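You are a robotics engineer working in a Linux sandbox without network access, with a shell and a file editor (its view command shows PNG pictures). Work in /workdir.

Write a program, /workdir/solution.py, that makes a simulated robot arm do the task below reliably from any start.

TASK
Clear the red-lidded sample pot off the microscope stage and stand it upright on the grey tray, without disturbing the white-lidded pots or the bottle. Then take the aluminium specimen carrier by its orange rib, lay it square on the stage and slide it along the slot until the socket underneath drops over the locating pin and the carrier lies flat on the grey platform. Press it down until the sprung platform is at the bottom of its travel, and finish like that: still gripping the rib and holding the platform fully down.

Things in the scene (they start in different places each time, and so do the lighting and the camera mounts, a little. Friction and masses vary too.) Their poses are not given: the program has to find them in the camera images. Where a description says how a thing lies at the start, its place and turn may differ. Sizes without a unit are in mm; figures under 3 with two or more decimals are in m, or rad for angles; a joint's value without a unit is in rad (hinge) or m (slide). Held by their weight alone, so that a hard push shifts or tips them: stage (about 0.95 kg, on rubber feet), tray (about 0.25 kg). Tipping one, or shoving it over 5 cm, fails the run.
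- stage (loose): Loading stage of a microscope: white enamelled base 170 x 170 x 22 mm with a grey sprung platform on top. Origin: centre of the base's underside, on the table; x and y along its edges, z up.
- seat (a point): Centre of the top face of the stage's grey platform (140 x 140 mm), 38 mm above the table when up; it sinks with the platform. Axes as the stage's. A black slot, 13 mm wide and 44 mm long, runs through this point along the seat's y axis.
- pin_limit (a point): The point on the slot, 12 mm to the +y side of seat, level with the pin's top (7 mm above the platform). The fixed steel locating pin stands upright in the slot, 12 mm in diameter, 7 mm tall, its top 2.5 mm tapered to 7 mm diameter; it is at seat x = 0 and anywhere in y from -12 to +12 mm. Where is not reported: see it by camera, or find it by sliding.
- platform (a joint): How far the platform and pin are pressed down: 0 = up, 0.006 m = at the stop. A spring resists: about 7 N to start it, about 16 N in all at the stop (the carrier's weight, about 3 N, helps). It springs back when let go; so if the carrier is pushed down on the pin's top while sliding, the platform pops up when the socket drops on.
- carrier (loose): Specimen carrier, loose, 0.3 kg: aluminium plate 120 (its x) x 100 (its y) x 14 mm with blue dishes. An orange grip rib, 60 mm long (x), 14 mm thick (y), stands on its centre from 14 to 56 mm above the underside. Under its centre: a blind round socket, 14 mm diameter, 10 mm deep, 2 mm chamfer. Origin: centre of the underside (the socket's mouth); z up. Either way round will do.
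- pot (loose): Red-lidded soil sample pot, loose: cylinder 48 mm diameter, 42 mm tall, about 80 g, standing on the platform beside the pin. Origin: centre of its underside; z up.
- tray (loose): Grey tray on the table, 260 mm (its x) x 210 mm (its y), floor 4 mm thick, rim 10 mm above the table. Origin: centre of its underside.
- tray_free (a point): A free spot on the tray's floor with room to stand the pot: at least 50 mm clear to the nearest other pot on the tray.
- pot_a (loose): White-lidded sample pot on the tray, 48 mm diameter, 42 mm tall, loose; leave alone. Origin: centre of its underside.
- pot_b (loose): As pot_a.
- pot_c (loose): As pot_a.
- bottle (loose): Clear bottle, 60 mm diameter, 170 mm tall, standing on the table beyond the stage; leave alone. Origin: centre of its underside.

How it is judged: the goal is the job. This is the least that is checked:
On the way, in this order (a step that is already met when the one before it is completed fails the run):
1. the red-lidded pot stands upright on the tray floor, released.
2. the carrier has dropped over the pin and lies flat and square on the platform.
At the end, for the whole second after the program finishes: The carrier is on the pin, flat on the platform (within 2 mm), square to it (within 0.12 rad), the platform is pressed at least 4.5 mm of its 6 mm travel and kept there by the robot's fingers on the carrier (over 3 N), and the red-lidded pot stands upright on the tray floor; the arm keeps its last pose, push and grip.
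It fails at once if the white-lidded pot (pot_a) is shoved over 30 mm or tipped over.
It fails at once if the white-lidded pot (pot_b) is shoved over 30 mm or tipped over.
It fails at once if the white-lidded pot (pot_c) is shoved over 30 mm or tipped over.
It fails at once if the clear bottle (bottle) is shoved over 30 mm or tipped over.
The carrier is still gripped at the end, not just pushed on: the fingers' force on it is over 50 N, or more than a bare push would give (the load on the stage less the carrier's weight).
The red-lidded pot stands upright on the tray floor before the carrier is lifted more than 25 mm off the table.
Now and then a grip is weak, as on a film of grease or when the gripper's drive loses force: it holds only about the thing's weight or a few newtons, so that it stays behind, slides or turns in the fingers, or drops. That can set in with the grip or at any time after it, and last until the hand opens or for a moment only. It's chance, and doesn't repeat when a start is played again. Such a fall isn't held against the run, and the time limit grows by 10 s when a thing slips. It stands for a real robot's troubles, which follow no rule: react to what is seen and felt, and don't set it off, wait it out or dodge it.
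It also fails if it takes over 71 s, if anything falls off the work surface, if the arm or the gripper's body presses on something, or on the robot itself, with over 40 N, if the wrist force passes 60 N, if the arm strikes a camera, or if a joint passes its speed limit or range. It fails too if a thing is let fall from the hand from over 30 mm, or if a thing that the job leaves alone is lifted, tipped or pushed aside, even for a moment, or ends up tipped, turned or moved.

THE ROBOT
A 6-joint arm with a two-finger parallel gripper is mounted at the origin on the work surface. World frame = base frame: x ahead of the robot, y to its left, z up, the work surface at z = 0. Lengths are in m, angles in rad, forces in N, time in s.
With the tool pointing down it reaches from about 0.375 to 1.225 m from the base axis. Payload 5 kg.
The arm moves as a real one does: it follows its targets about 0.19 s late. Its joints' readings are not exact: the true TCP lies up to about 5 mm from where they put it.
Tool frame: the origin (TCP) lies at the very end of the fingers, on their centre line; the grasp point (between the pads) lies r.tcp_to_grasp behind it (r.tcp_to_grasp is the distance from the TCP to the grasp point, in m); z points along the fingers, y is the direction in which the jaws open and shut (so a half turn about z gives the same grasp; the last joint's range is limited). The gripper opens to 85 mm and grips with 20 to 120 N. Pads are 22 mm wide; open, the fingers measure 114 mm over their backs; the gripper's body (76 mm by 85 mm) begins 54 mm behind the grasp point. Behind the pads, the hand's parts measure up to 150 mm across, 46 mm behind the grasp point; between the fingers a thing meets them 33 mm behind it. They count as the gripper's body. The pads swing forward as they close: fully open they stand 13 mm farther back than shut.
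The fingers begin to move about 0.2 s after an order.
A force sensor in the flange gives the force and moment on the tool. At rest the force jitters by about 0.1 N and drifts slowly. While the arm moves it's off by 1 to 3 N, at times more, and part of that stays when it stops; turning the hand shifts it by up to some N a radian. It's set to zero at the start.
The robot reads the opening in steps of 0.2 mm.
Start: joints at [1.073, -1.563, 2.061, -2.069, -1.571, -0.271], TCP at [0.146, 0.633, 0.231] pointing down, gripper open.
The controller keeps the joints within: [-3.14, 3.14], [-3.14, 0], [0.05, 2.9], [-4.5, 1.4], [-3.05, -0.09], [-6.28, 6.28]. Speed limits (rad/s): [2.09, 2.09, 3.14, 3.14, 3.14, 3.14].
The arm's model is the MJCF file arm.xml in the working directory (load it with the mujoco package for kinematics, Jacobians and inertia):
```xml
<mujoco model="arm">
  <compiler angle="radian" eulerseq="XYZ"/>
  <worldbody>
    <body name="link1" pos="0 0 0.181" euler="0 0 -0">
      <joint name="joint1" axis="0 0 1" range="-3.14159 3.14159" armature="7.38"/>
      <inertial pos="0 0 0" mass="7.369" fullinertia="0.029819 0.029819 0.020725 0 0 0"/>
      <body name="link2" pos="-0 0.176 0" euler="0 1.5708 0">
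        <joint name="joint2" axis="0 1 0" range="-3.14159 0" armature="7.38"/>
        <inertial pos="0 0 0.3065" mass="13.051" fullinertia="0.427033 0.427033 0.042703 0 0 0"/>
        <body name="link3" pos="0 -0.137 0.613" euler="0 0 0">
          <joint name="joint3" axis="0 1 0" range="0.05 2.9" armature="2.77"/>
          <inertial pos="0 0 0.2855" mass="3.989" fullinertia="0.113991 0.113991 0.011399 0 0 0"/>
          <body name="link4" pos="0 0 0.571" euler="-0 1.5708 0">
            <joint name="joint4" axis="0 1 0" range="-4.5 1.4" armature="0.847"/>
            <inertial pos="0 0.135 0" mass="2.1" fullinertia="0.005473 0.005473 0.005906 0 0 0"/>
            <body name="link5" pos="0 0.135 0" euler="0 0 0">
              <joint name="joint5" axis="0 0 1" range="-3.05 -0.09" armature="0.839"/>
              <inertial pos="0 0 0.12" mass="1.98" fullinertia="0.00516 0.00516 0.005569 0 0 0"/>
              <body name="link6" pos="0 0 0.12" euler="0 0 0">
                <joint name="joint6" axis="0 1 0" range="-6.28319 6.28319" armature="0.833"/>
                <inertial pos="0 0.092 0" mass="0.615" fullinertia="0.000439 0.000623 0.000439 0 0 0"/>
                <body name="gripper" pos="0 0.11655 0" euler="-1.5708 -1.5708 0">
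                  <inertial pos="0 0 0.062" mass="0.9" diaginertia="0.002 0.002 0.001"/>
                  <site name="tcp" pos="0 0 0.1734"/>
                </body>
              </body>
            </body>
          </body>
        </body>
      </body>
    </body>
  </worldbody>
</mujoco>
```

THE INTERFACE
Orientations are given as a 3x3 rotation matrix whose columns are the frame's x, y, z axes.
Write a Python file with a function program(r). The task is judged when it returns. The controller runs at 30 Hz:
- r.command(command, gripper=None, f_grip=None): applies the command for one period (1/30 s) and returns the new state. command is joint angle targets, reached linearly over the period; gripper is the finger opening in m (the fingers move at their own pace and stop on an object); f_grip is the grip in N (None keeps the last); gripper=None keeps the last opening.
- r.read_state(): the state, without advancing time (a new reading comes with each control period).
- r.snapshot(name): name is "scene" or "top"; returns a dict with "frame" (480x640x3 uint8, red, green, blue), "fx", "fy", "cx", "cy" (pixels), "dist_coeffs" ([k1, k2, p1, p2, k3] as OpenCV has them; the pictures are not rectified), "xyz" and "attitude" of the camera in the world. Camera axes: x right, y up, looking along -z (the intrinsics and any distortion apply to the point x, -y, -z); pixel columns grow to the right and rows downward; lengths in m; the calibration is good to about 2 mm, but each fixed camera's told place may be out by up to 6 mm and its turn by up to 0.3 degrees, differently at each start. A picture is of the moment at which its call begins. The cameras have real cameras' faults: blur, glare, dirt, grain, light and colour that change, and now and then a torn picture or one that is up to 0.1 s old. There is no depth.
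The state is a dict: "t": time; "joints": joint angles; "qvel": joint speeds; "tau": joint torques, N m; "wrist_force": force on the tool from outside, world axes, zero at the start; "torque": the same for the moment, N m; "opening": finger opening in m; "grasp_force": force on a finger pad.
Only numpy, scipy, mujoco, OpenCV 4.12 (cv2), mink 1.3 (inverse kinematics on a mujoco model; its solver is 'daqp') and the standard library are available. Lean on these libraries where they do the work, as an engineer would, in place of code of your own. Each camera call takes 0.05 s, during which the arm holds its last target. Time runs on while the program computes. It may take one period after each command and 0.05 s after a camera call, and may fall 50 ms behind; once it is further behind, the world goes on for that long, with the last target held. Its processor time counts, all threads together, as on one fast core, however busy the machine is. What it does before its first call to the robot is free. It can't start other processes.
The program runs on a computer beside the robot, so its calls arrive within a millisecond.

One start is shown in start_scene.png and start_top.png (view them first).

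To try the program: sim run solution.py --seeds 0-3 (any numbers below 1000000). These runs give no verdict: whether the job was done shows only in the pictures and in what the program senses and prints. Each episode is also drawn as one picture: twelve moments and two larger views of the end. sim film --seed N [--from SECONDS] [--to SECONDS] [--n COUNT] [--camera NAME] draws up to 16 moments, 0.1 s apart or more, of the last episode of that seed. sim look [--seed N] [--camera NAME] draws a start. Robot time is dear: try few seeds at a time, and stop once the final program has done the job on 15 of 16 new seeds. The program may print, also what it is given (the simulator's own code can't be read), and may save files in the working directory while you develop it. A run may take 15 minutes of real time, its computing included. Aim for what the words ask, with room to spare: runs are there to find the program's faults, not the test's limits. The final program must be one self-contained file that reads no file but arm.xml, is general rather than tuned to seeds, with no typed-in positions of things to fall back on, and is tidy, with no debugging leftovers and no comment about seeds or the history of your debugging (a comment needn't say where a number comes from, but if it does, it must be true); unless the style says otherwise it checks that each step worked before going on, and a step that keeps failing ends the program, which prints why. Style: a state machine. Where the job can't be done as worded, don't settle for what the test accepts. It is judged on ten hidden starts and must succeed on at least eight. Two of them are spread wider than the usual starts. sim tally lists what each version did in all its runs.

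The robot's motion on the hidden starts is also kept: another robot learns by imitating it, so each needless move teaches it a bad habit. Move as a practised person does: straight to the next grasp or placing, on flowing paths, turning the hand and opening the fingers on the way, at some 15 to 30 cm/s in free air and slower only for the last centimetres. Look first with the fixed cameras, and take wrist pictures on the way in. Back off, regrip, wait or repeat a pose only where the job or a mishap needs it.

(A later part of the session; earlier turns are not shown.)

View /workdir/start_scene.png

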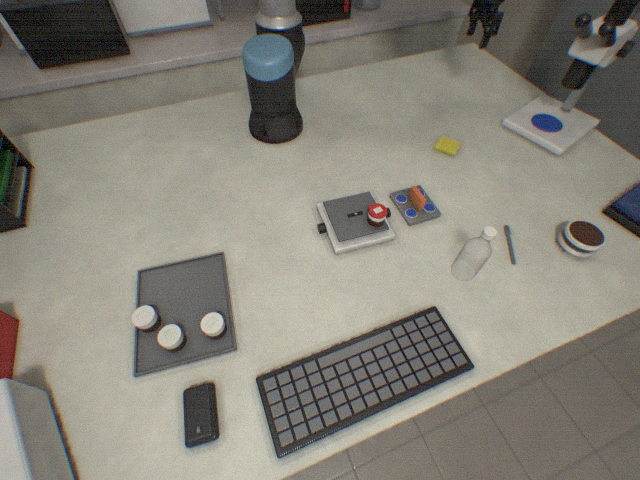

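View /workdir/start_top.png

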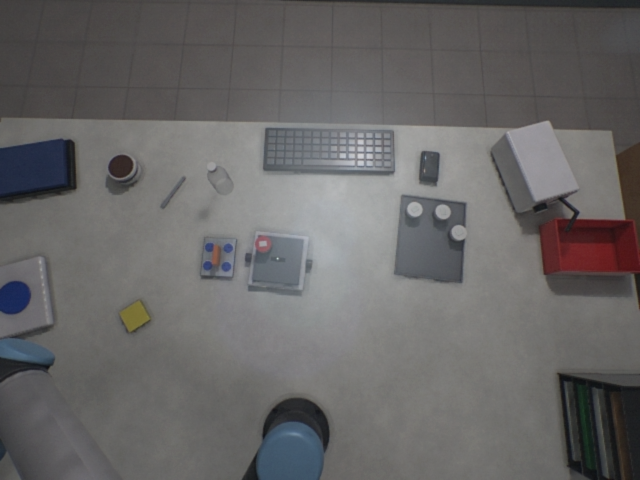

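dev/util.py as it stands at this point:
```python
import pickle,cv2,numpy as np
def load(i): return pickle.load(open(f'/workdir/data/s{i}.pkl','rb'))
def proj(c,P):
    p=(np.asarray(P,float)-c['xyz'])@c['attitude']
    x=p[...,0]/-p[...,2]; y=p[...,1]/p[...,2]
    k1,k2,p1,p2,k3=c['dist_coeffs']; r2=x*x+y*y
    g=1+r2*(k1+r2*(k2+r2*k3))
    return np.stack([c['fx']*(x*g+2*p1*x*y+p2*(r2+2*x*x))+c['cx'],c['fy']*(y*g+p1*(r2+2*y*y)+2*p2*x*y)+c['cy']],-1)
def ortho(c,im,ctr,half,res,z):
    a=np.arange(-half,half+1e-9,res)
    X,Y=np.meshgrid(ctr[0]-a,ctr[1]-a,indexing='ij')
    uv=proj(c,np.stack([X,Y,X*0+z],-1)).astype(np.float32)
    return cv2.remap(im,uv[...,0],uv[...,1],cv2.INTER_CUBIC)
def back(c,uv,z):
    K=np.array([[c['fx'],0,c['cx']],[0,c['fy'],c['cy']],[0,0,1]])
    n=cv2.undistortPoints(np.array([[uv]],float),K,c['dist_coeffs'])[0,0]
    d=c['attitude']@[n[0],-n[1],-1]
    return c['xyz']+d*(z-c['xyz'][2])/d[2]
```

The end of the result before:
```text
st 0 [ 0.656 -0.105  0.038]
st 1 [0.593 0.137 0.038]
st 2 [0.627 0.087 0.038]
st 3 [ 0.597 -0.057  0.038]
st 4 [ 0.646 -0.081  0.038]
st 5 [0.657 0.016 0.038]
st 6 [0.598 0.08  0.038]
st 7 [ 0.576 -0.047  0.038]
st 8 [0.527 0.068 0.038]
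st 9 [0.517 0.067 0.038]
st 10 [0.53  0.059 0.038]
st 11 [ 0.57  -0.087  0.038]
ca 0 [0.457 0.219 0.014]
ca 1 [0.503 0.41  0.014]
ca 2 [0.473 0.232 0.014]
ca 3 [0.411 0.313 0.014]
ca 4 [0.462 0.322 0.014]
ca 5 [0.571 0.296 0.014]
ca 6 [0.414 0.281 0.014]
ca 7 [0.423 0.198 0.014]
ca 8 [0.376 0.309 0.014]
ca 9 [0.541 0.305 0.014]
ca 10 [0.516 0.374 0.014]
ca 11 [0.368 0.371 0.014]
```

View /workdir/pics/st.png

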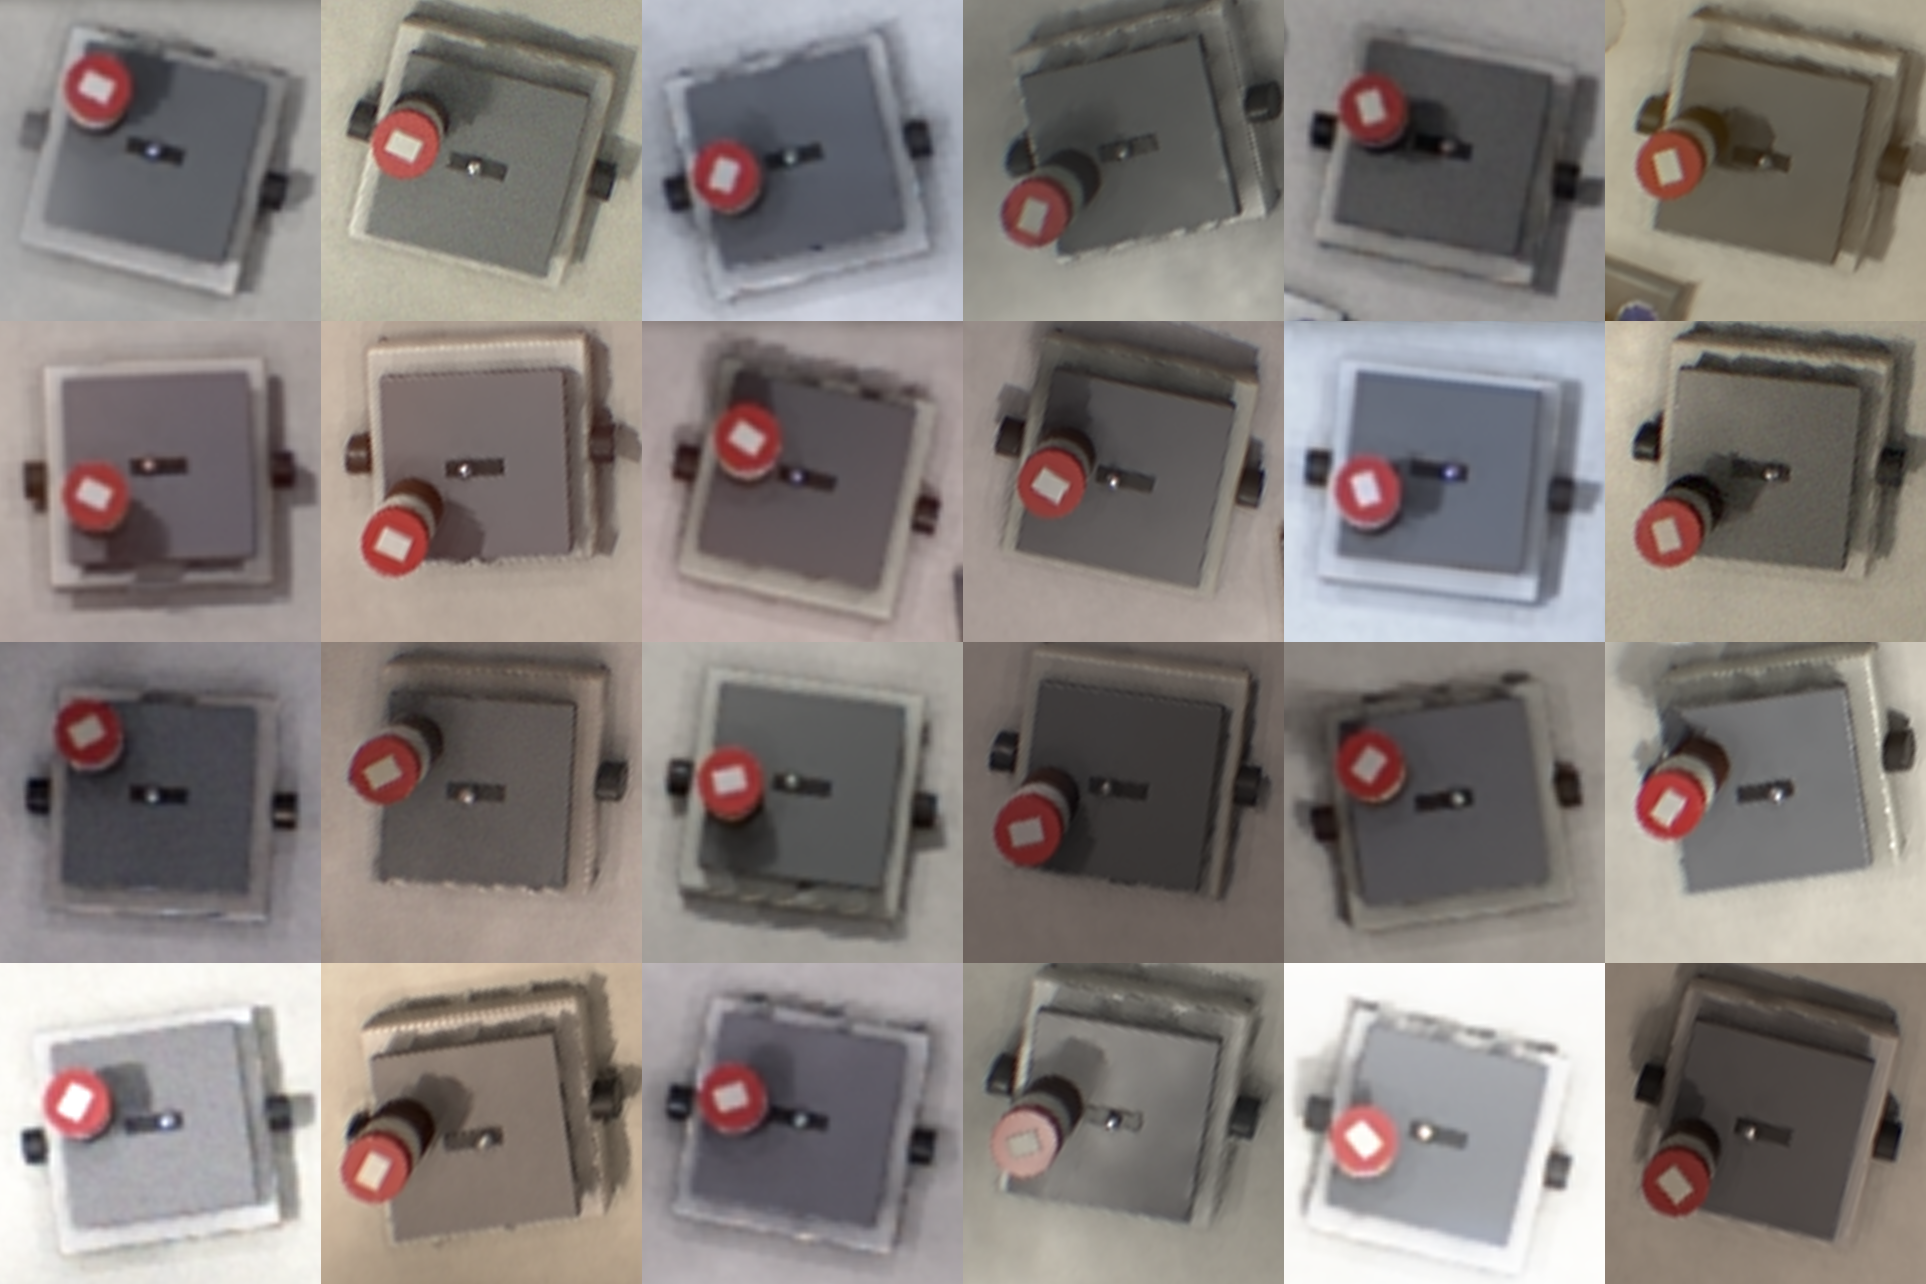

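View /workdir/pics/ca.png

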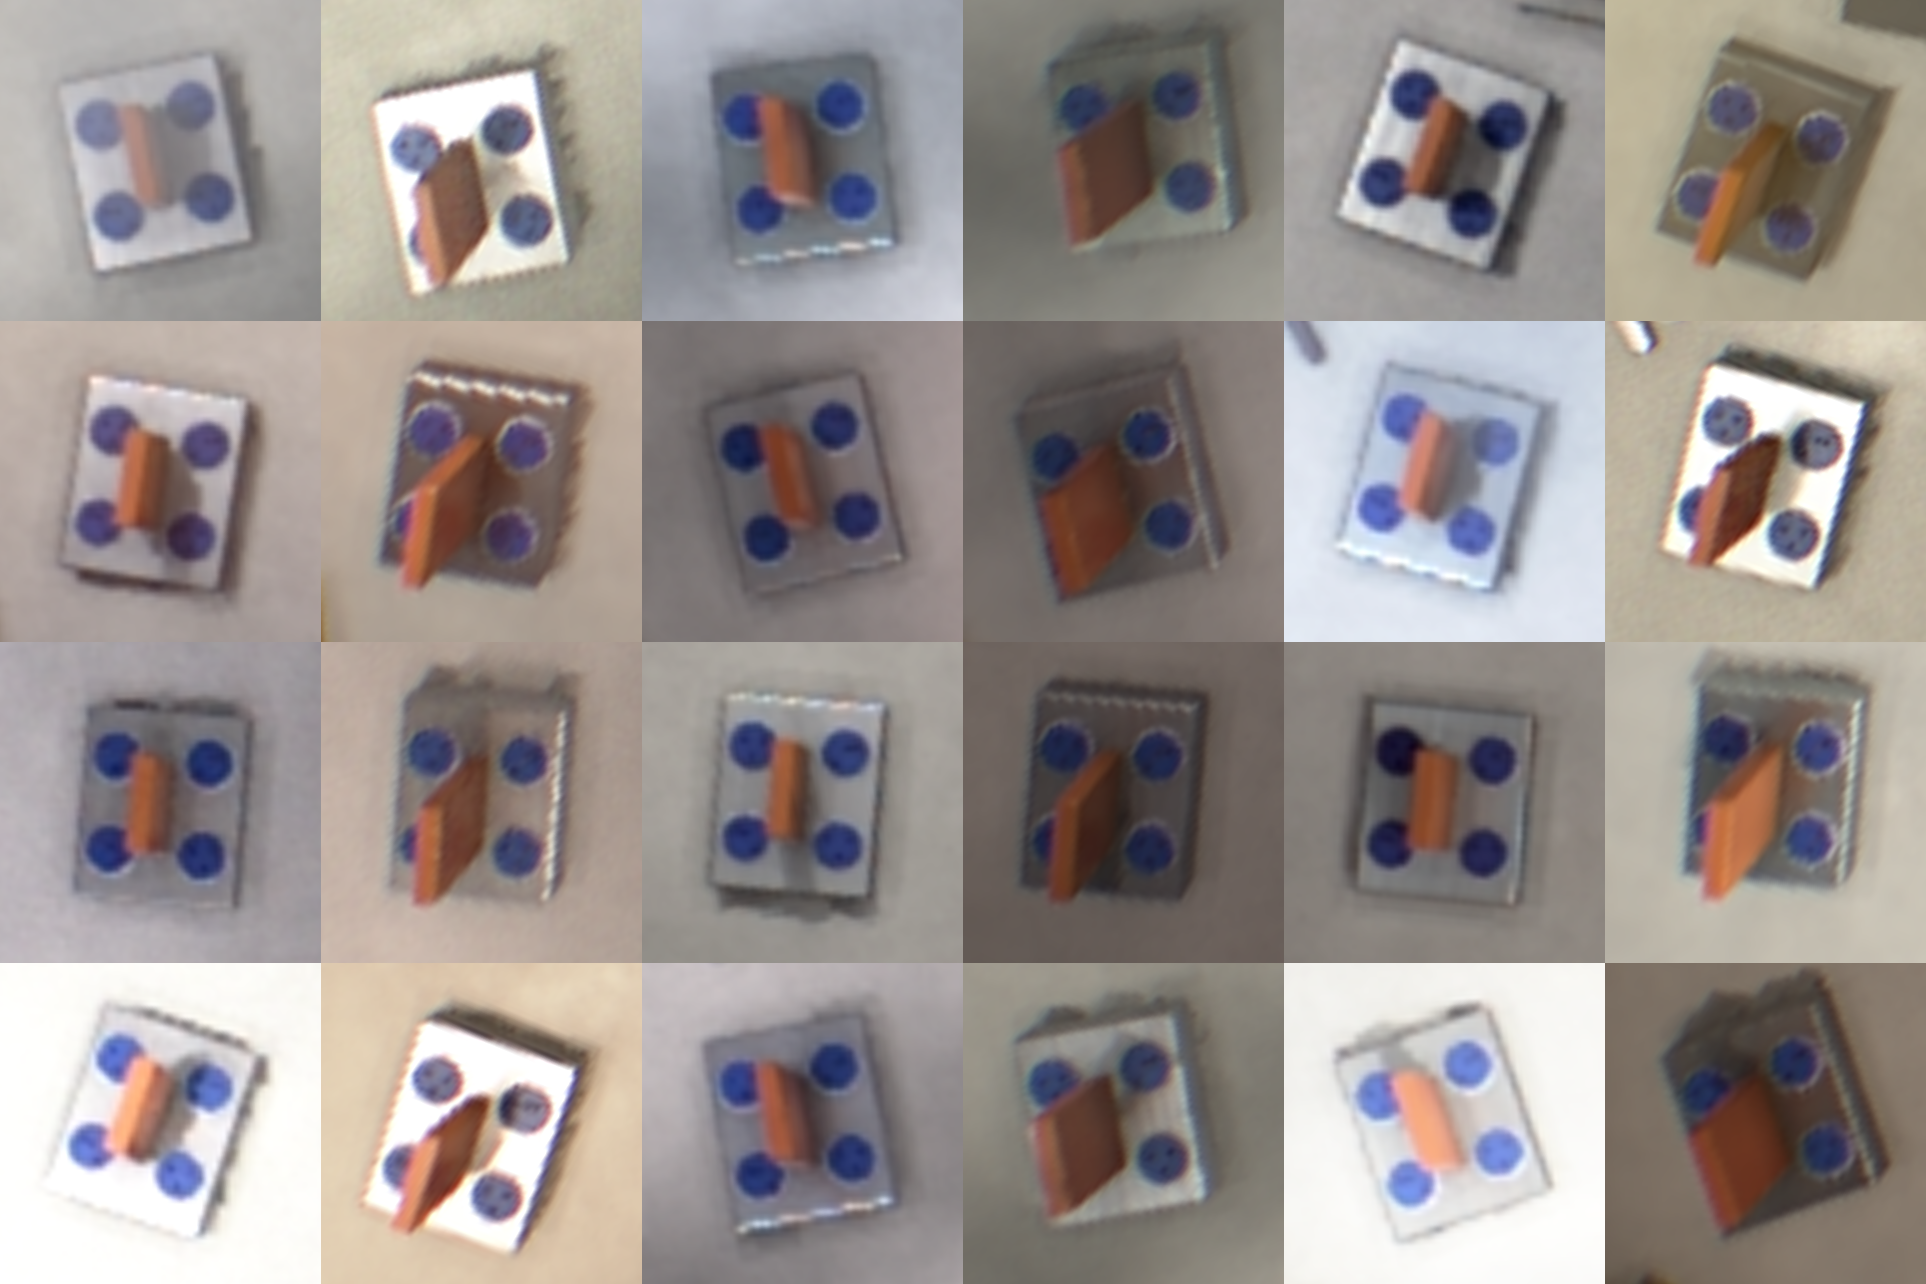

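```bash
cd /workdir/dev; cat > vis.py <<'E'
import cv2
import numpy as np
cv2.setNumThreads(1)

PLATFORM_Z, PLATFORM_SIDE = 0.038, 0.140
SLOT_SIZE, PIN_RANGE, PIN_HEIGHT = (0.013, 0.044), 0.012, 0.007
POT_RADIUS, POT_HEIGHT = 0.024, 0.042
TRAY_SIZE, TRAY_FLOOR, TRAY_RIM = (0.260, 0.210), 0.004, 0.010
DISH_OFFSET, DISH_RADIUS, DISH_Z = 0.029, 0.015, 0.016
BOTTLE_RADIUS, BOTTLE_HEIGHT = 0.030, 0.170
WORK_CENTRE, WORK_HALF = np.array([0.55, 0.0]), (0.42, 0.78)


def rot2(a):
    return np.array([[np.cos(a), -np.sin(a)], [np.sin(a), np.cos(a)]])


def wrap(a, period):
    return (a + period / 2) % period - period / 2


def at_height(xy, z):
    xy = np.asarray(xy, float)
    return np.concatenate([xy, np.broadcast_to(z, xy.shape[:-1])[..., None]], -1)


def circle(radius, centre=(0, 0), n=32):
    """An outline: rows of (x, y, outward normal x, outward normal y)."""
    a = np.arange(n) * 2 * np.pi / n
    normal = np.c_[np.cos(a), np.sin(a)]
    return np.c_[radius * normal + centre, normal]


def rectangle(size, step):
    rows = []
    for axis in (0, 1):
        length = size[1 - axis]
        n = max(1, int(length / step))
        for sign in (-1, 1):
            side = np.zeros((n, 4))
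            side[:, axis], side[:, 2 + axis] = sign * size[axis] / 2, sign
            side[:, 1 - axis] = (np.arange(n) + 0.5 - n / 2) * length / n * 0.92
            rows.append(side)
    return np.vstack(rows)


LID = circle(POT_RADIUS)
SLOT = rectangle(SLOT_SIZE, 0.002)
PLATFORM = rectangle((PLATFORM_SIDE, PLATFORM_SIDE), 0.006)
TRAY = rectangle(TRAY_SIZE, 0.008)
DISHES = np.vstack([circle(DISH_RADIUS, (i * DISH_OFFSET, j * DISH_OFFSET), 24)
                    for i in (-1, 1) for j in (-1, 1)])


class View:
    """One camera's picture as contrast channels, with its geometry."""

    def __init__(self, shots):
        self.cam = shots[0]
        self.xyz = np.asarray(self.cam["xyz"])
        frames = [s["frame"] for s in shots]
        if len(frames) == 3:
            a, b, c = frames
            frame = np.maximum(np.minimum(a, b), np.minimum(np.maximum(a, b), c))
        else:
            frame = frames[-1]
        self.rgb = frame.astype(np.float32)
        table = self.sample(self.rgb, at_height(grid(WORK_CENTRE, (0.25, 0.45), 0.02), 0.0))
        self.white = np.median(table.reshape(-1, 3), axis=0)

    def project(self, points):
        cam = self.cam
        p = (points - self.xyz) @ cam["attitude"]
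        x, y = -p[..., 0] / p[..., 2], p[..., 1] / p[..., 2]
        k1, k2, p1, p2, k3 = cam["dist_coeffs"]
        r2 = x * x + y * y
        gain = 1 + r2 * (k1 + r2 * (k2 + r2 * k3))
        u = cam["fx"] * (x * gain + 2 * p1 * x * y + p2 * (r2 + 2 * x * x)) + cam["cx"]
        v = cam["fy"] * (y * gain + p1 * (r2 + 2 * y * y) + 2 * p2 * x * y) + cam["cy"]
        return u.astype(np.float32), v.astype(np.float32)

    def sample(self, image, points):
        return cv2.remap(image, *self.project(points), cv2.INTER_CUBIC, borderMode=cv2.BORDER_REPLICATE)

    def read(self, channel, points):
        """A channel's values at a 2-D array of world points."""
        r, g, b = cv2.split(np.maximum(self.sample(self.rgb, points), 0) / self.white)
        total = r + g + b + 0.3
        if channel == "red":
            return 3 * np.maximum(np.minimum(r - g, r - 2 * g + b), 0) / total
        if channel == "orange":
            return 3 * np.maximum(np.minimum(r - g, 2 * (g - b)), 0) / total
        if channel == "blue":
            return 3 * np.maximum(b - np.maximum(r, g), 0) / total
        return np.log(total) * (1 if channel == "bright" else -1)

    def shift(self, xy, z_from, z_to):
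        """Where the line of sight through (xy, z_from) meets the height z_to."""
        return self.xyz[:2] + (xy - self.xyz[:2]) * (self.xyz[2] - z_to) / (self.xyz[2] - z_from)


def grid(centre, half, step):
    nx, ny = np.round(np.broadcast_to(half, 2) / step).astype(int)
    return np.stack(np.meshgrid(centre[0] + step * np.arange(-nx, nx + 1),
                                centre[1] + step * np.arange(-ny, ny + 1), indexing="ij"), -1)


class EdgeMap:
    """A channel's edges on a horizontal plane; strong edges saturate so that shape counts, not contrast."""

    def __init__(self, view, channel, z, centre, half, step, blur, knee=0.03):
        self.xy, self.step = grid(centre, half, step), step
        self.value = view.read(channel, at_height(self.xy, z))
        smooth = cv2.GaussianBlur(self.value, (0, 0), blur / step)
        slope = -np.dstack(np.gradient(smooth)) * np.float32(blur / step)
        self.edges = slope / (np.linalg.norm(slope, axis=2, keepdims=True) + np.float32(knee))

    def response(self, outline, yaw=0.0):
        """How well the outline fits at every cell of the map."""
        turn = rot2(yaw)
        cells = np.round(outline[:, :2] @ turn.T / self.step).astype(int)
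        reach = np.abs(cells).max()
        kernel = np.zeros((2 * reach + 1, 2 * reach + 1, 2), np.float32)
        np.add.at(kernel, tuple((cells + reach).T), outline[:, 2:] @ turn.T / len(outline))
        return sum(cv2.filter2D(self.edges[..., k], -1, kernel[..., k], borderType=cv2.BORDER_CONSTANT)
                   for k in (0, 1))

    def support(self, outline, poses):
        """The edge strength along the outline's normals, for each pose (x, y, yaw) and outline point."""
        poses = np.atleast_2d(poses)
        c, s = (f(poses[:, 2:]).astype(np.float32) for f in (np.cos, np.sin))
        x, y, nx, ny = outline.T.astype(np.float32)
        at = ((poses[:, :2] - self.xy[0, 0]) / self.step).astype(np.float32)
        x, y = x / np.float32(self.step), y / np.float32(self.step)
        e = cv2.remap(self.edges, at[:, 1:] + s * x + c * y, at[:, :1] + c * x - s * y, cv2.INTER_LINEAR)
        return e[..., 0] * (c * nx - s * ny) + e[..., 1] * (s * nx + c * ny)

    def fit(self, outline, pose, span, yaw_span=0.0):
        """The best pose within the spans of the given one, and its score."""
        pose = np.array(pose, float)
        for n in (max(3, int(span / 0.002)), 3, 3):
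            shifts = np.linspace(-span, span, 2 * n + 1)
            turns = np.linspace(-yaw_span, yaw_span, 9) if yaw_span else [0.0]
            poses = pose + np.stack(np.meshgrid(shifts, shifts, turns), -1).reshape(-1, 3)
            scores = self.support(outline, poses).mean(axis=1)
            pose, span, yaw_span = poses[scores.argmax()], span / n, yaw_span / 3
        return pose, scores.max()


def search(views, channel, z, outline, yaws=(0.0,), centre=WORK_CENTRE, half=WORK_HALF, step=0.005, knee=0.03):
    """Coarse search in all views together, allowing for their disagreement."""
    maps = [EdgeMap(v, channel, z, centre, half, step, step, knee) for v in views]
    best = (-np.inf, None)
    for yaw in yaws:
        total = sum(cv2.dilate(m.response(outline, yaw), np.ones((3, 3))) for m in maps)
        cell = np.unravel_index(cv2.GaussianBlur(total, (3, 3), 0).argmax(), total.shape)
        if total[cell] > best[0]:
            best = (total[cell], np.r_[maps[0].xy[cell], yaw])
    return best[1], best[0] / len(views)


def refine(view, channel, z, outline, pose, span=0.014, yaw_span=0.0, knee=0.06):
    half = np.linalg.norm(outline[:, :2], axis=1).max() + span + 0.005
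    step = max(0.00125, half / 90)
    return EdgeMap(view, channel, z, pose[:2], half, step, 1.2 * step, knee).fit(outline, pose, span, yaw_span)


def fit_stage(view, pose, span=0.014, yaw_span=0.1):
    """Fit the slot and those edges of the platform whose side faces the camera does not see."""
    pose, _ = refine(view, "dark", PLATFORM_Z, np.vstack([PLATFORM, SLOT]), pose, span, yaw_span)
    sight = (view.xyz[:2] - pose[:2]) @ rot2(pose[2]) / view.xyz[2]
    clean = PLATFORM[PLATFORM[:, 2:] @ sight < 0.1]
    return refine(view, "dark", PLATFORM_Z, np.vstack([clean, SLOT]), pose, 0.004, 0.03)


def find_pin(view, stage):
    """The pin's place along the slot: the bright spot of its top."""
    along = np.arange(-PIN_RANGE - 0.002, PIN_RANGE + 0.0021, 0.0005)
    local = np.stack(np.meshgrid(np.linspace(-0.002, 0.002, 5), along), -1)
    profile = view.read("bright", at_height(local @ rot2(stage[2]).T + stage[:2], PLATFORM_Z + PIN_HEIGHT - 0.001))
    profile = cv2.GaussianBlur(profile, (0, 0), 3).mean(axis=1)
    return np.clip(along[profile.argmax()], -PIN_RANGE, PIN_RANGE), profile.max() - np.median(profile)


def rib_colour(views, pose, z=0.0):
    x, height = np.meshgrid(np.linspace(-0.026, 0.026, 14), np.linspace(0.025, 0.052, 5))
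    xy = pose[:2] + x[..., None] * rot2(pose[2])[:, 0]
    return np.mean([v.read("orange", at_height(xy, height + z)) for v in views])
E
cat > t1.py <<'E'
import time,sys
from util import *
from vis import *
np.set_printoptions(precision=4,suppress=True,linewidth=200)
def draw(im,c,out,pose,z,col,S=3):
    p=at_height(out[:,:2]@rot2(pose[2]).T+pose[:2],z)
    for u in proj(c,p): cv2.circle(im,tuple(np.round((u+.5)*S-.5).astype(int)),1,col,-1)
for i in range(12):
    d=load(i); t0=time.process_time()
    V=[View(d[n][:3]) for n in ('top','scene')]
    T=[time.process_time()-t0]
    pot,sp=search(V,'red',.08,LID,step=.004,knee=.06)
    P=[refine(v,'red',.08,LID,pot) for v in V];T.append(time.process_time()-t0)
    st,ss=search(V,'dark',.038,np.vstack([PLATFORM,SLOT]),np.arange(-.5,.5,1/30)*np.pi,pot[:2],.17,.004)
    S=[fit_stage(v,st) for v in V]; pins=[find_pin(v,s[0]) for v,s in zip(V,S)];T.append(time.process_time()-t0)
    ca,sc=search(V,'blue',DISH_Z,DISHES,np.arange(-.25,.25,1/20)*np.pi,knee=.06)
    rc=[rib_colour(V,ca+[0,0,k]) for k in (0,np.pi/2)]
    C=[refine(v,'blue',DISH_Z,DISHES,ca,yaw_span=.16) for v in V];T.append(time.process_time()-t0)
    tr,s_t=search(V,'dark',.008,TRAY,np.arange(-.5,.5,1/30)*np.pi,step=.008)
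    R=[refine(v,'dark',.008,TRAY,tr,.016,.08) for v in V];T.append(time.process_time()-t0)
    print(i,'time',np.array(T))
    for nm,s,X in (('pot',sp,P),('stage',ss,S),('car',sc,C),('tray',s_t,R)):
        print('  ',nm,'%.2f'%s,X[0][0],'%.2f %.2f'%(X[0][1],X[1][1]),'diff',((X[1][0]-X[0][0])*1000).round(1))
    print('   pin',np.array(pins).ravel(),'rib',np.array(rc))
E
python t1.py
```

```text
0 time [0.0351 0.1872 0.8891 1.5569 2.5272]
   pot 0.77 [ 0.6962 -0.0598  0.    ] 0.69 0.73 diff [-9.1  0.9  0. ]
   stage 0.59 [ 0.6625 -0.1023 -0.2244] 0.49 0.47 diff [-11.   -1.3 -22.2]
   car 0.45 [0.4562 0.2232 0.2149] 0.37 0.40 diff [-13.8   2.9  -8.9]
   tray 0.78 [ 0.3816 -0.4011  0.0714] 0.65 0.55 diff [-8.2 -3.1 11.1]
   pin [0.0025 0.8254 0.005  0.8398] rib [0.0843 0.0427]
1 time [0.019  0.13   0.7986 1.4596 2.3788]
   pot 0.76 [0.5727 0.1851 0.    ] 0.70 0.69 diff [  9.1 -11.6   0. ]
   stage 0.52 [0.5958 0.1431 0.2303] 0.49 0.43 diff [  8.1 -11.8 -10.8]
   car 0.58 [0.5041 0.4117 0.1393] 0.52 0.41 diff [  8.  -11.1 -22.2]
   tray 0.82 [ 0.4918 -0.3591 -0.0892] 0.70 0.69 diff [ 12.4 -10.    0. ]
   pin [0.002  0.7133 0.0025 0.3642] rib [0.2198 0.1636]
2 time [0.0087 0.1088 0.9166 1.6043 2.5865]
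   pot 0.75 [0.6524 0.1342 0.    ] 0.68 0.68 diff [-6.   1.6  0. ]
   stage 0.61 [ 0.637   0.0888 -0.1933] 0.55 0.51 diff [-9.2  1.  -1.9]
   car 0.61 [ 0.477   0.2334 -0.3364] 0.57 0.41 diff [-6.7 -0.2  4.4]
   tray 0.82 [ 0.6138 -0.2896  0.1047] 0.68 0.70 diff [-3.6  4.4  4.4]
   pin [-0.0045  0.7497 -0.003   0.5026] rib [0.3856 0.1486]
3 time [0.0038 0.1095 0.8029 1.4676 2.4155]
   pot 0.77 [ 0.578  -0.0102  0.    ] 0.63 0.77 diff [2.  2.4 0. ]
   stage 0.58 [ 0.6087 -0.0576  0.0478] 0.55 0.55 diff [-1.3  4.3 29.2]
   car 0.52 [ 0.4089  0.3171 -0.1526] 0.38 0.41 diff [ 1.8  0.2 -8.9]
   tray 0.72 [ 0.5713 -0.3791 -0.0514] 0.58 0.63 diff [ 4.4  3.8 -2.2]
   pin [0.0095 0.9249 0.007  0.6801] rib [0.4008 0.2026]
4 time [0.0039 0.1044 0.8007 1.4886 2.5529]
   pot 0.78 [ 0.6664 -0.0413  0.    ] 0.69 0.75 diff [-0.2  2.4  0. ]
   stage 0.60 [ 0.6488 -0.0847 -0.2064] 0.49 0.55 diff [-1.5  1.6 -0.6]
   car 0.60 [0.4607 0.3234 0.243 ] 0.58 0.43 diff [-3.6  4.2 -8.9]
   tray 0.69 [ 0.4693 -0.3164  0.1114] 0.70 0.49 diff [1.8 0.2 2.2]
   pin [0.0075 0.6251 0.008  0.8702] rib [0.3907 0.2404]
5 time [0.0057 0.1695 1.0488 1.8159 3.2854]
   pot 0.77 [0.6389 0.0682 0.    ] 0.68 0.74 diff [ 2.4 -0.2  0. ]
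   stage 0.61 [ 0.664   0.019  -0.1117] 0.51 0.53 diff [ 0.7  0.1 23.6]
   car 0.54 [ 0.575   0.3    -0.2608] 0.45 0.45 diff [-0.9  0.2  8.9]
   tray 0.79 [ 0.454  -0.2282 -0.0333] 0.68 0.67 diff [ 4.9 -4.   8.9]
   pin [-0.008   0.9396 -0.0085  1.0947] rib [0.2475 0.1328]
6 time [0.0059 0.1223 0.7993 1.4594 2.3962]
   pot 0.80 [0.6396 0.1276 0.    ] 0.72 0.74 diff [4.4 1.6 0. ]
   stage 0.65 [ 0.6039  0.0824 -0.0308] 0.47 0.51 diff [  2.3   1.6 -31.7]
   car 0.63 [ 0.4114  0.2826 -0.086 ] 0.58 0.49 diff [3.6 2.2 0. ]
   tray 0.76 [ 0.5496 -0.2544 -0.1069] 0.69 0.60 diff [5.8 2.9 0. ]
   pin [0.003  0.9159 0.004  0.6751] rib [0.388  0.2066]
7 time [0.0041 0.1024 0.7807 1.4428 2.3772]
   pot 0.80 [0.5798 0.004  0.    ] 0.69 0.78 diff [2.2 2.9 0. ]
   stage 0.65 [ 0.5882 -0.0476 -0.1275] 0.54 0.54 diff [-1.8  4.4 -8.9]
   car 0.67 [ 0.4266  0.2032 -0.0726] 0.59 0.55 diff [ -0.2   4.  -17.8]
   tray 0.84 [ 0.3902 -0.3211  0.1158] 0.71 0.71 diff [1.3 4.2 2.2]
   pin [0.009  0.7736 0.008  0.5085] rib [0.396  0.1779]
8 time [0.0039 0.1073 0.7901 1.4562 2.3854]
   pot 0.81 [0.5489 0.1198 0.    ] 0.72 0.78 diff [ 8.7 -3.6  0. ]
   stage 0.52 [0.5301 0.0704 0.1442] 0.41 0.55 diff [ 6.4 -1.9 -8.6]
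   car 0.61 [ 0.3762  0.3102 -0.0904] 0.55 0.44 diff [ 9.6 -4.  -8.9]
   tray 0.75 [ 0.5049 -0.3522 -0.0625] 0.65 0.61 diff [11.1  2.2 -2.2]
   pin [-0.012   0.9753 -0.012   1.0039] rib [0.5008 0.254 ]
9 time [0.0038 0.1073 0.7964 1.4738 2.4198]
   pot 0.72 [0.5244 0.1218 0.    ] 0.64 0.69 diff [-8.7  1.1  0. ]
   stage 0.45 [0.517  0.0695 0.1342] 0.42 0.45 diff [-11.    3.1   4.2]
   car 0.55 [ 0.5444  0.311  -0.3186] 0.49 0.42 diff [-12.7   4.2   4.4]
   tray 0.74 [ 0.5844 -0.3482 -0.0536] 0.63 0.65 diff [-4.9 -0.7 11.1]
   pin [-0.007   0.7642 -0.0095  0.6714] rib [0.2022 0.1146]
10 time [0.0039 0.1065 0.8006 1.4733 2.4464]
   pot 0.60 [0.5424 0.1053 0.    ] 0.68 0.39 diff [4.  4.2 0. ]
   stage 0.51 [ 0.5342  0.0635 -0.1825] 0.53 0.37 diff [ 0.   3.  23.1]
   car 0.59 [0.5167 0.3771 0.1882] 0.55 0.42 diff [  2.    6.2 -17.8]
   tray 0.78 [ 0.4873 -0.3438 -0.0892] 0.66 0.61 diff [6.7 2.  0. ]
   pin [-0.004   0.8677  0.      0.451 ] rib [0.2676 0.1298]
11 time [0.0043 0.1132 0.8687 1.5312 2.4624]
   pot 0.76 [ 0.5502 -0.0276  0.    ] 0.59 0.77 diff [ 4.2 -4.2  0. ]
   stage 0.54 [ 0.563  -0.0815 -0.2381] 0.40 0.52 diff [ 1.7 -3.1  8.9]
   car 0.58 [0.3673 0.374  0.3453] 0.49 0.43 diff [  4.2  -4.9 -13.3]
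   tray 0.71 [ 0.4156 -0.4218  0.0381] 0.60 0.58 diff [ 3.8 -1.8  4.4]
   pin [0.009  0.5729 0.0075 1.0251] rib [0.351  0.2401]
```

```bash
cd /workdir/dev; cat > t2.py <<'E'
from util import *
from vis import *
np.set_printoptions(precision=1,suppress=True,linewidth=200)
tiles=[];avg=[0,0]
for i in range(12):
    d=load(i)
    V=[View(d[n][:3]) for n in ('top','scene')]
    pot,sp=search(V,'red',.08,LID,step=.004,knee=.06)
    P=[refine(v,'red',.08,LID,pot)[0] for v in V]
    st,ss=search(V,'dark',.038,np.vstack([PLATFORM,SLOT]),np.arange(-.1,.1,1/30)*np.pi,pot[:2],.17,.004)
    S=[fit_stage(v,st)[0] for v in V]
    row=[]
    for k,(v,s) in enumerate(zip(V,S)):
        sl=refine(v,'dark',.038,SLOT,s,.004)[0]
        row+=list((sl-s)[:2]@rot2(s[2])*1000)
        g=grid((0,0),.1,.0005)[::-1,::-1]@rot2(s[2]).T+s[:2]
        im=v.sample(v.rgb,at_height(g,.038))/v.white*170
        avg[k]=avg[k]+im/12
        if i<6:
            im=np.clip(im,0,255).astype(np.uint8)
            for o in (PLATFORM,SLOT[::2]):
                for p in o: im[int(round(200-p[0]/.0005)),int(round(200-p[1]/.0005))]=(0,255,0)
            tiles.append(im)
    print(i,np.array(row))
cv2.imwrite('../pics/a.png',np.vstack([np.hstack(tiles[i*4:i*4+4]) for i in range(3)])[...,::-1])
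A=[]
for a in avg:
    a=cv2.resize(np.clip(a,0,255).astype(np.uint8),None,fx=2,fy=2)
    for o in (PLATFORM,SLOT[::2]):
        for p in o: cv2.circle(a,(int(round(400.5-p[1]/.00025)),int(round(400.5-p[0]/.00025))),1,(0,255,0),-1)
    A.append(a)
cv2.imwrite('../pics/b.png',np.hstack(A)[...,::-1])
E
python t2.py
```

View /workdir/pics/a.png

View /workdir/pics/b.png

```text
0 [-0.   1.5 -0.2  1.3]
1 [-0.2  0.5 -0.8  1.8]
2 [ 0.1 -0.6 -0.1  0.6]
3 [0.4 1.6 0.1 0.9]
4 [-1.  -0.2  0.1  0.2]
5 [ 0.6  1.3 -0.8  0.7]
6 [-0.7 -0.8  0.3  0.3]
7 [ 0.2  1.1 -0.2  0.1]
8 [-1.2 -1.2 -0.6  0.1]
9 [-0.1  2.6 -0.7  0.2]
10 [-0.5 -0.7 -0.3 -0.8]
11 [-1.1 -1.2 -0.2 -0.4]
```

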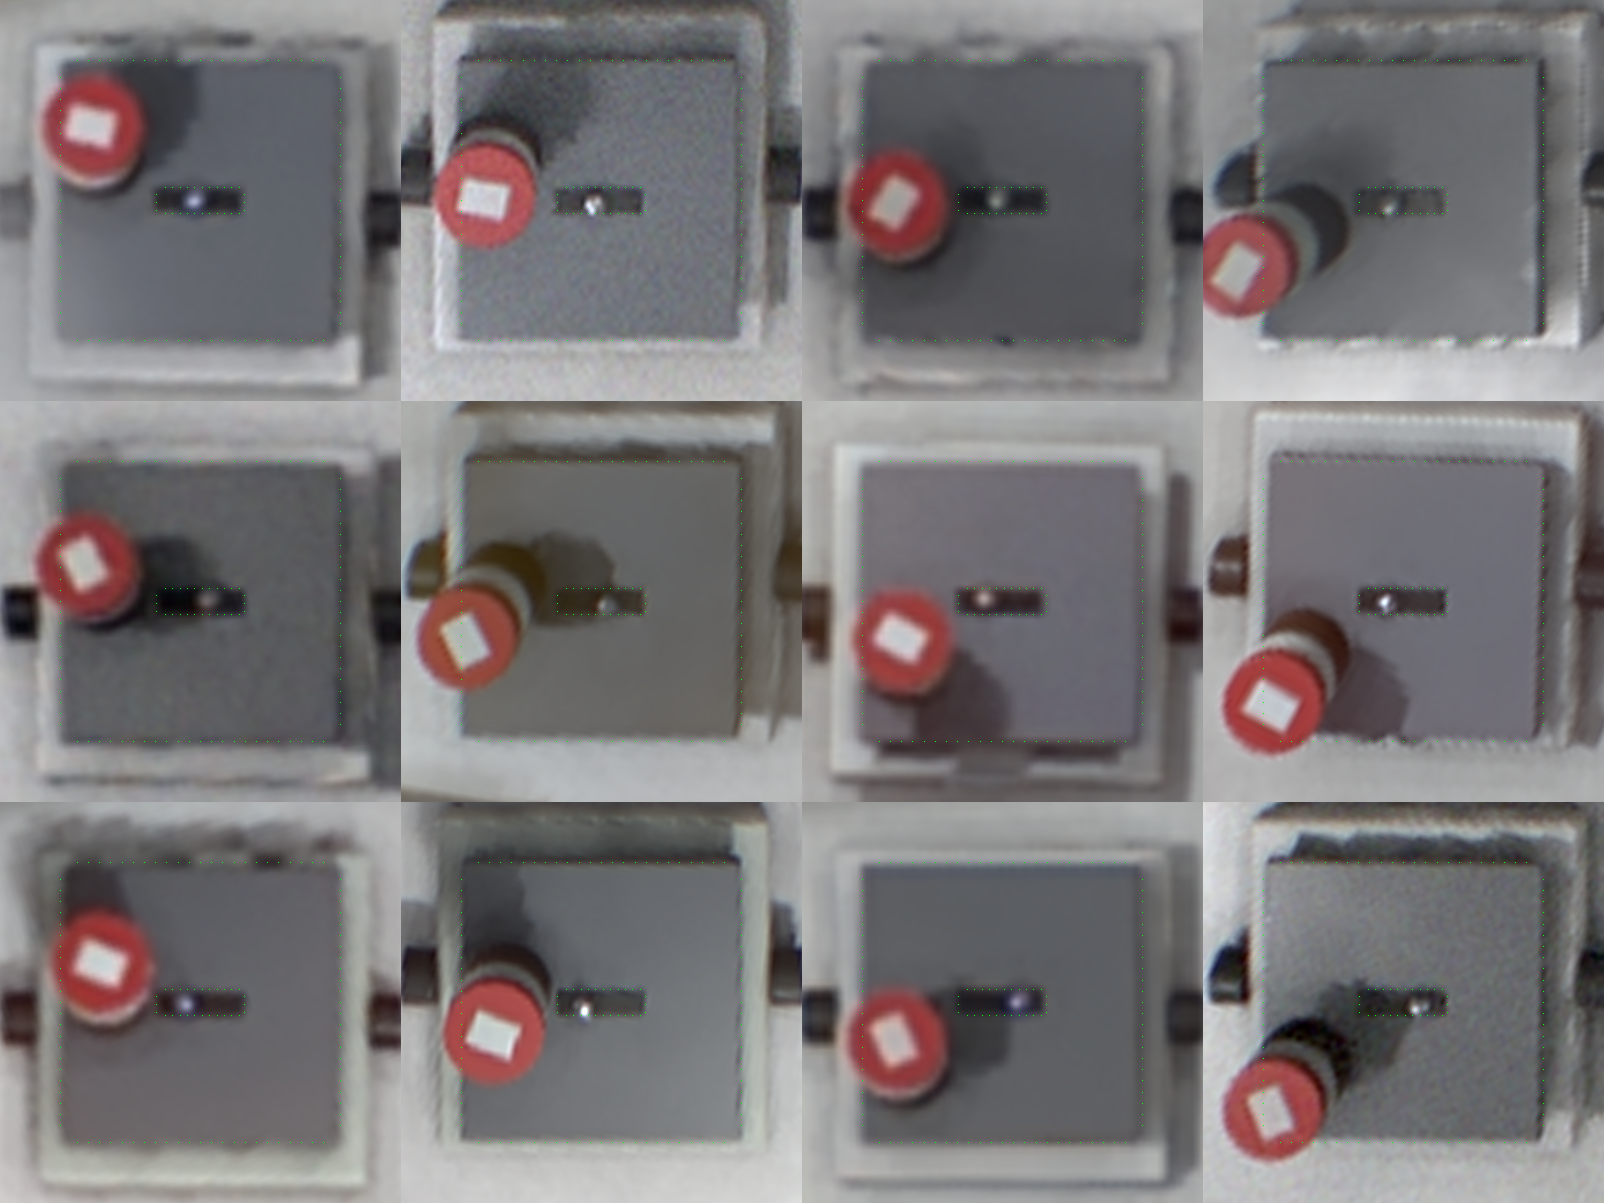

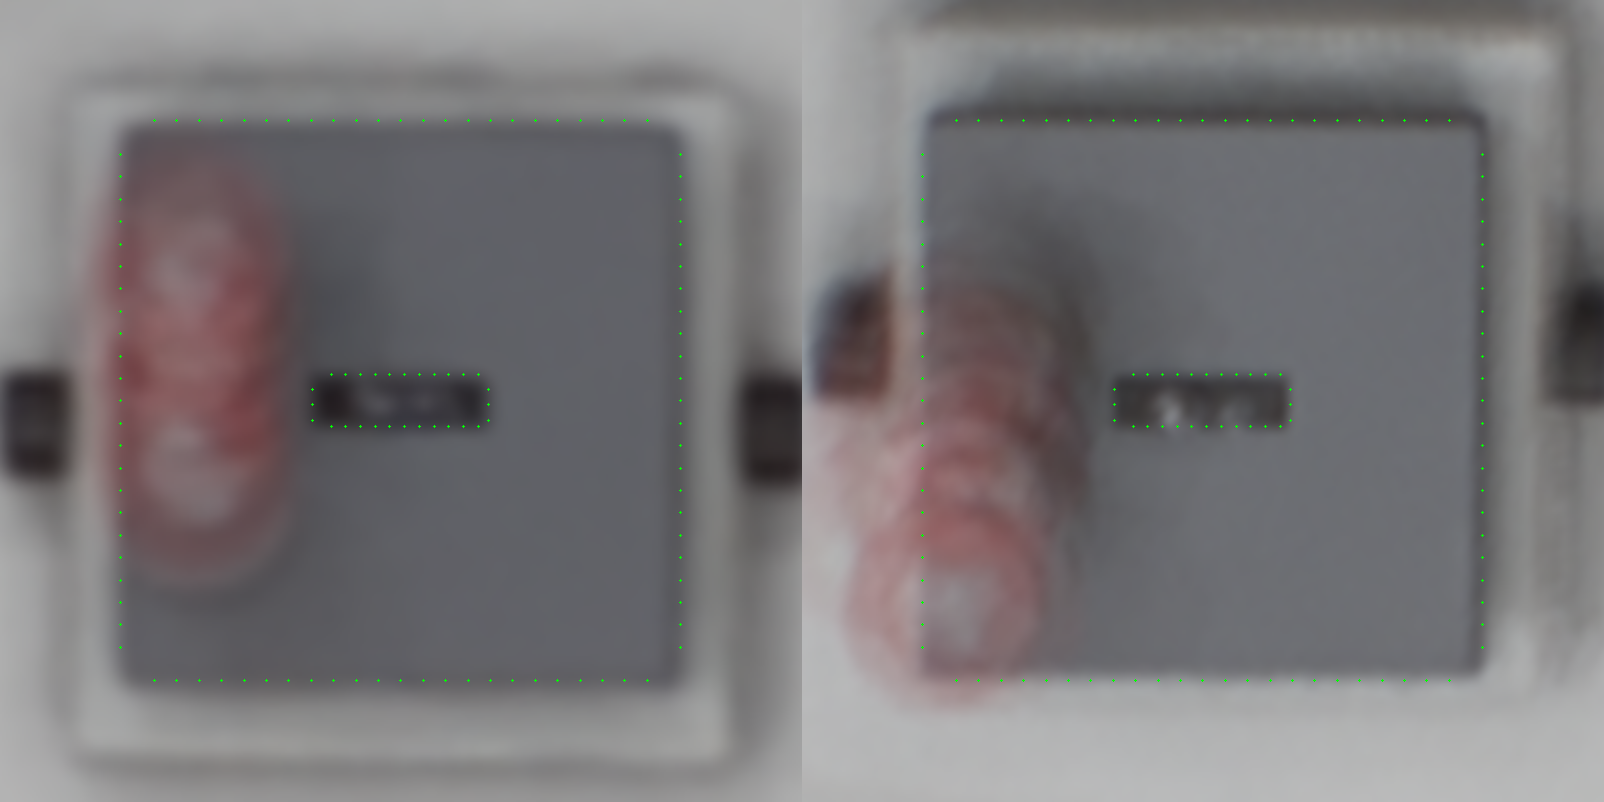

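```bash
cd /workdir/dev; cat > t3.py <<'E'
from util import *
from vis import *
import mujoco
m=mujoco.MjModel.from_xml_path('../arm.xml');d=mujoco.MjData(m);d.qpos[:]=[1.073, -1.563, 2.061, -2.069, -1.571, -0.271];mujoco.mj_kinematics(m,d);print(d.site_xpos,d.site_xmat.reshape(3,3).round(3),d.xpos.round(3))
caps=[(205,162),(214,155),(211,186),(233,145),(239,151),(211,174),(219,168),(249,156),(205,184),(218,173),(229,144),(224,180)]
tiles=[]
for i in range(12):
    d=load(i)
    V=[View(d[n][:3]) for n in ('top','scene')]
    p=back(d['top'][0],caps[i],.17);print(i,p.round(3))
    for v in V:
        c=v.shift(p[:2],.085,0.0)
        tiles.append(np.clip(v.sample(v.rgb,at_height(grid(c,.16,.001)[::-1,::-1],0.))/v.white*170,0,255).astype(np.uint8))
cv2.imwrite('../pics/a.png',np.vstack([np.hstack(tiles[i*6:i*6+6]) for i in range(4)])[...,::-1])
E
python t3.py
```

View /workdir/pics/a.png

```text
[[0.14630954 0.63350646 0.23130384]] [[ 0.225  0.974  0.   ]
 [ 0.974 -0.225  0.   ]
 [ 0.     0.    -1.   ]] [[ 0.     0.     0.   ]
 [ 0.     0.     0.181]
 [-0.155  0.084  0.181]
 [-0.032  0.023  0.794]
 [ 0.208  0.464  0.521]
 [ 0.089  0.528  0.521]
 [ 0.146  0.633  0.521]
 [ 0.146  0.633  0.405]]
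0 [0.767 0.25  0.17 ]
1 [0.795 0.244 0.17 ]
2 [0.725 0.23  0.17 ]
3 [0.791 0.214 0.17 ]
4 [0.776 0.206 0.17 ]
5 [0.747 0.225 0.17 ]
6 [0.74 0.22 0.17]
7 [0.751 0.181 0.17 ]
8 [0.726 0.233 0.17 ]
9 [0.753 0.224 0.17 ]
10 [0.79  0.197 0.17 ]
11 [0.69  0.236 0.17 ]
```

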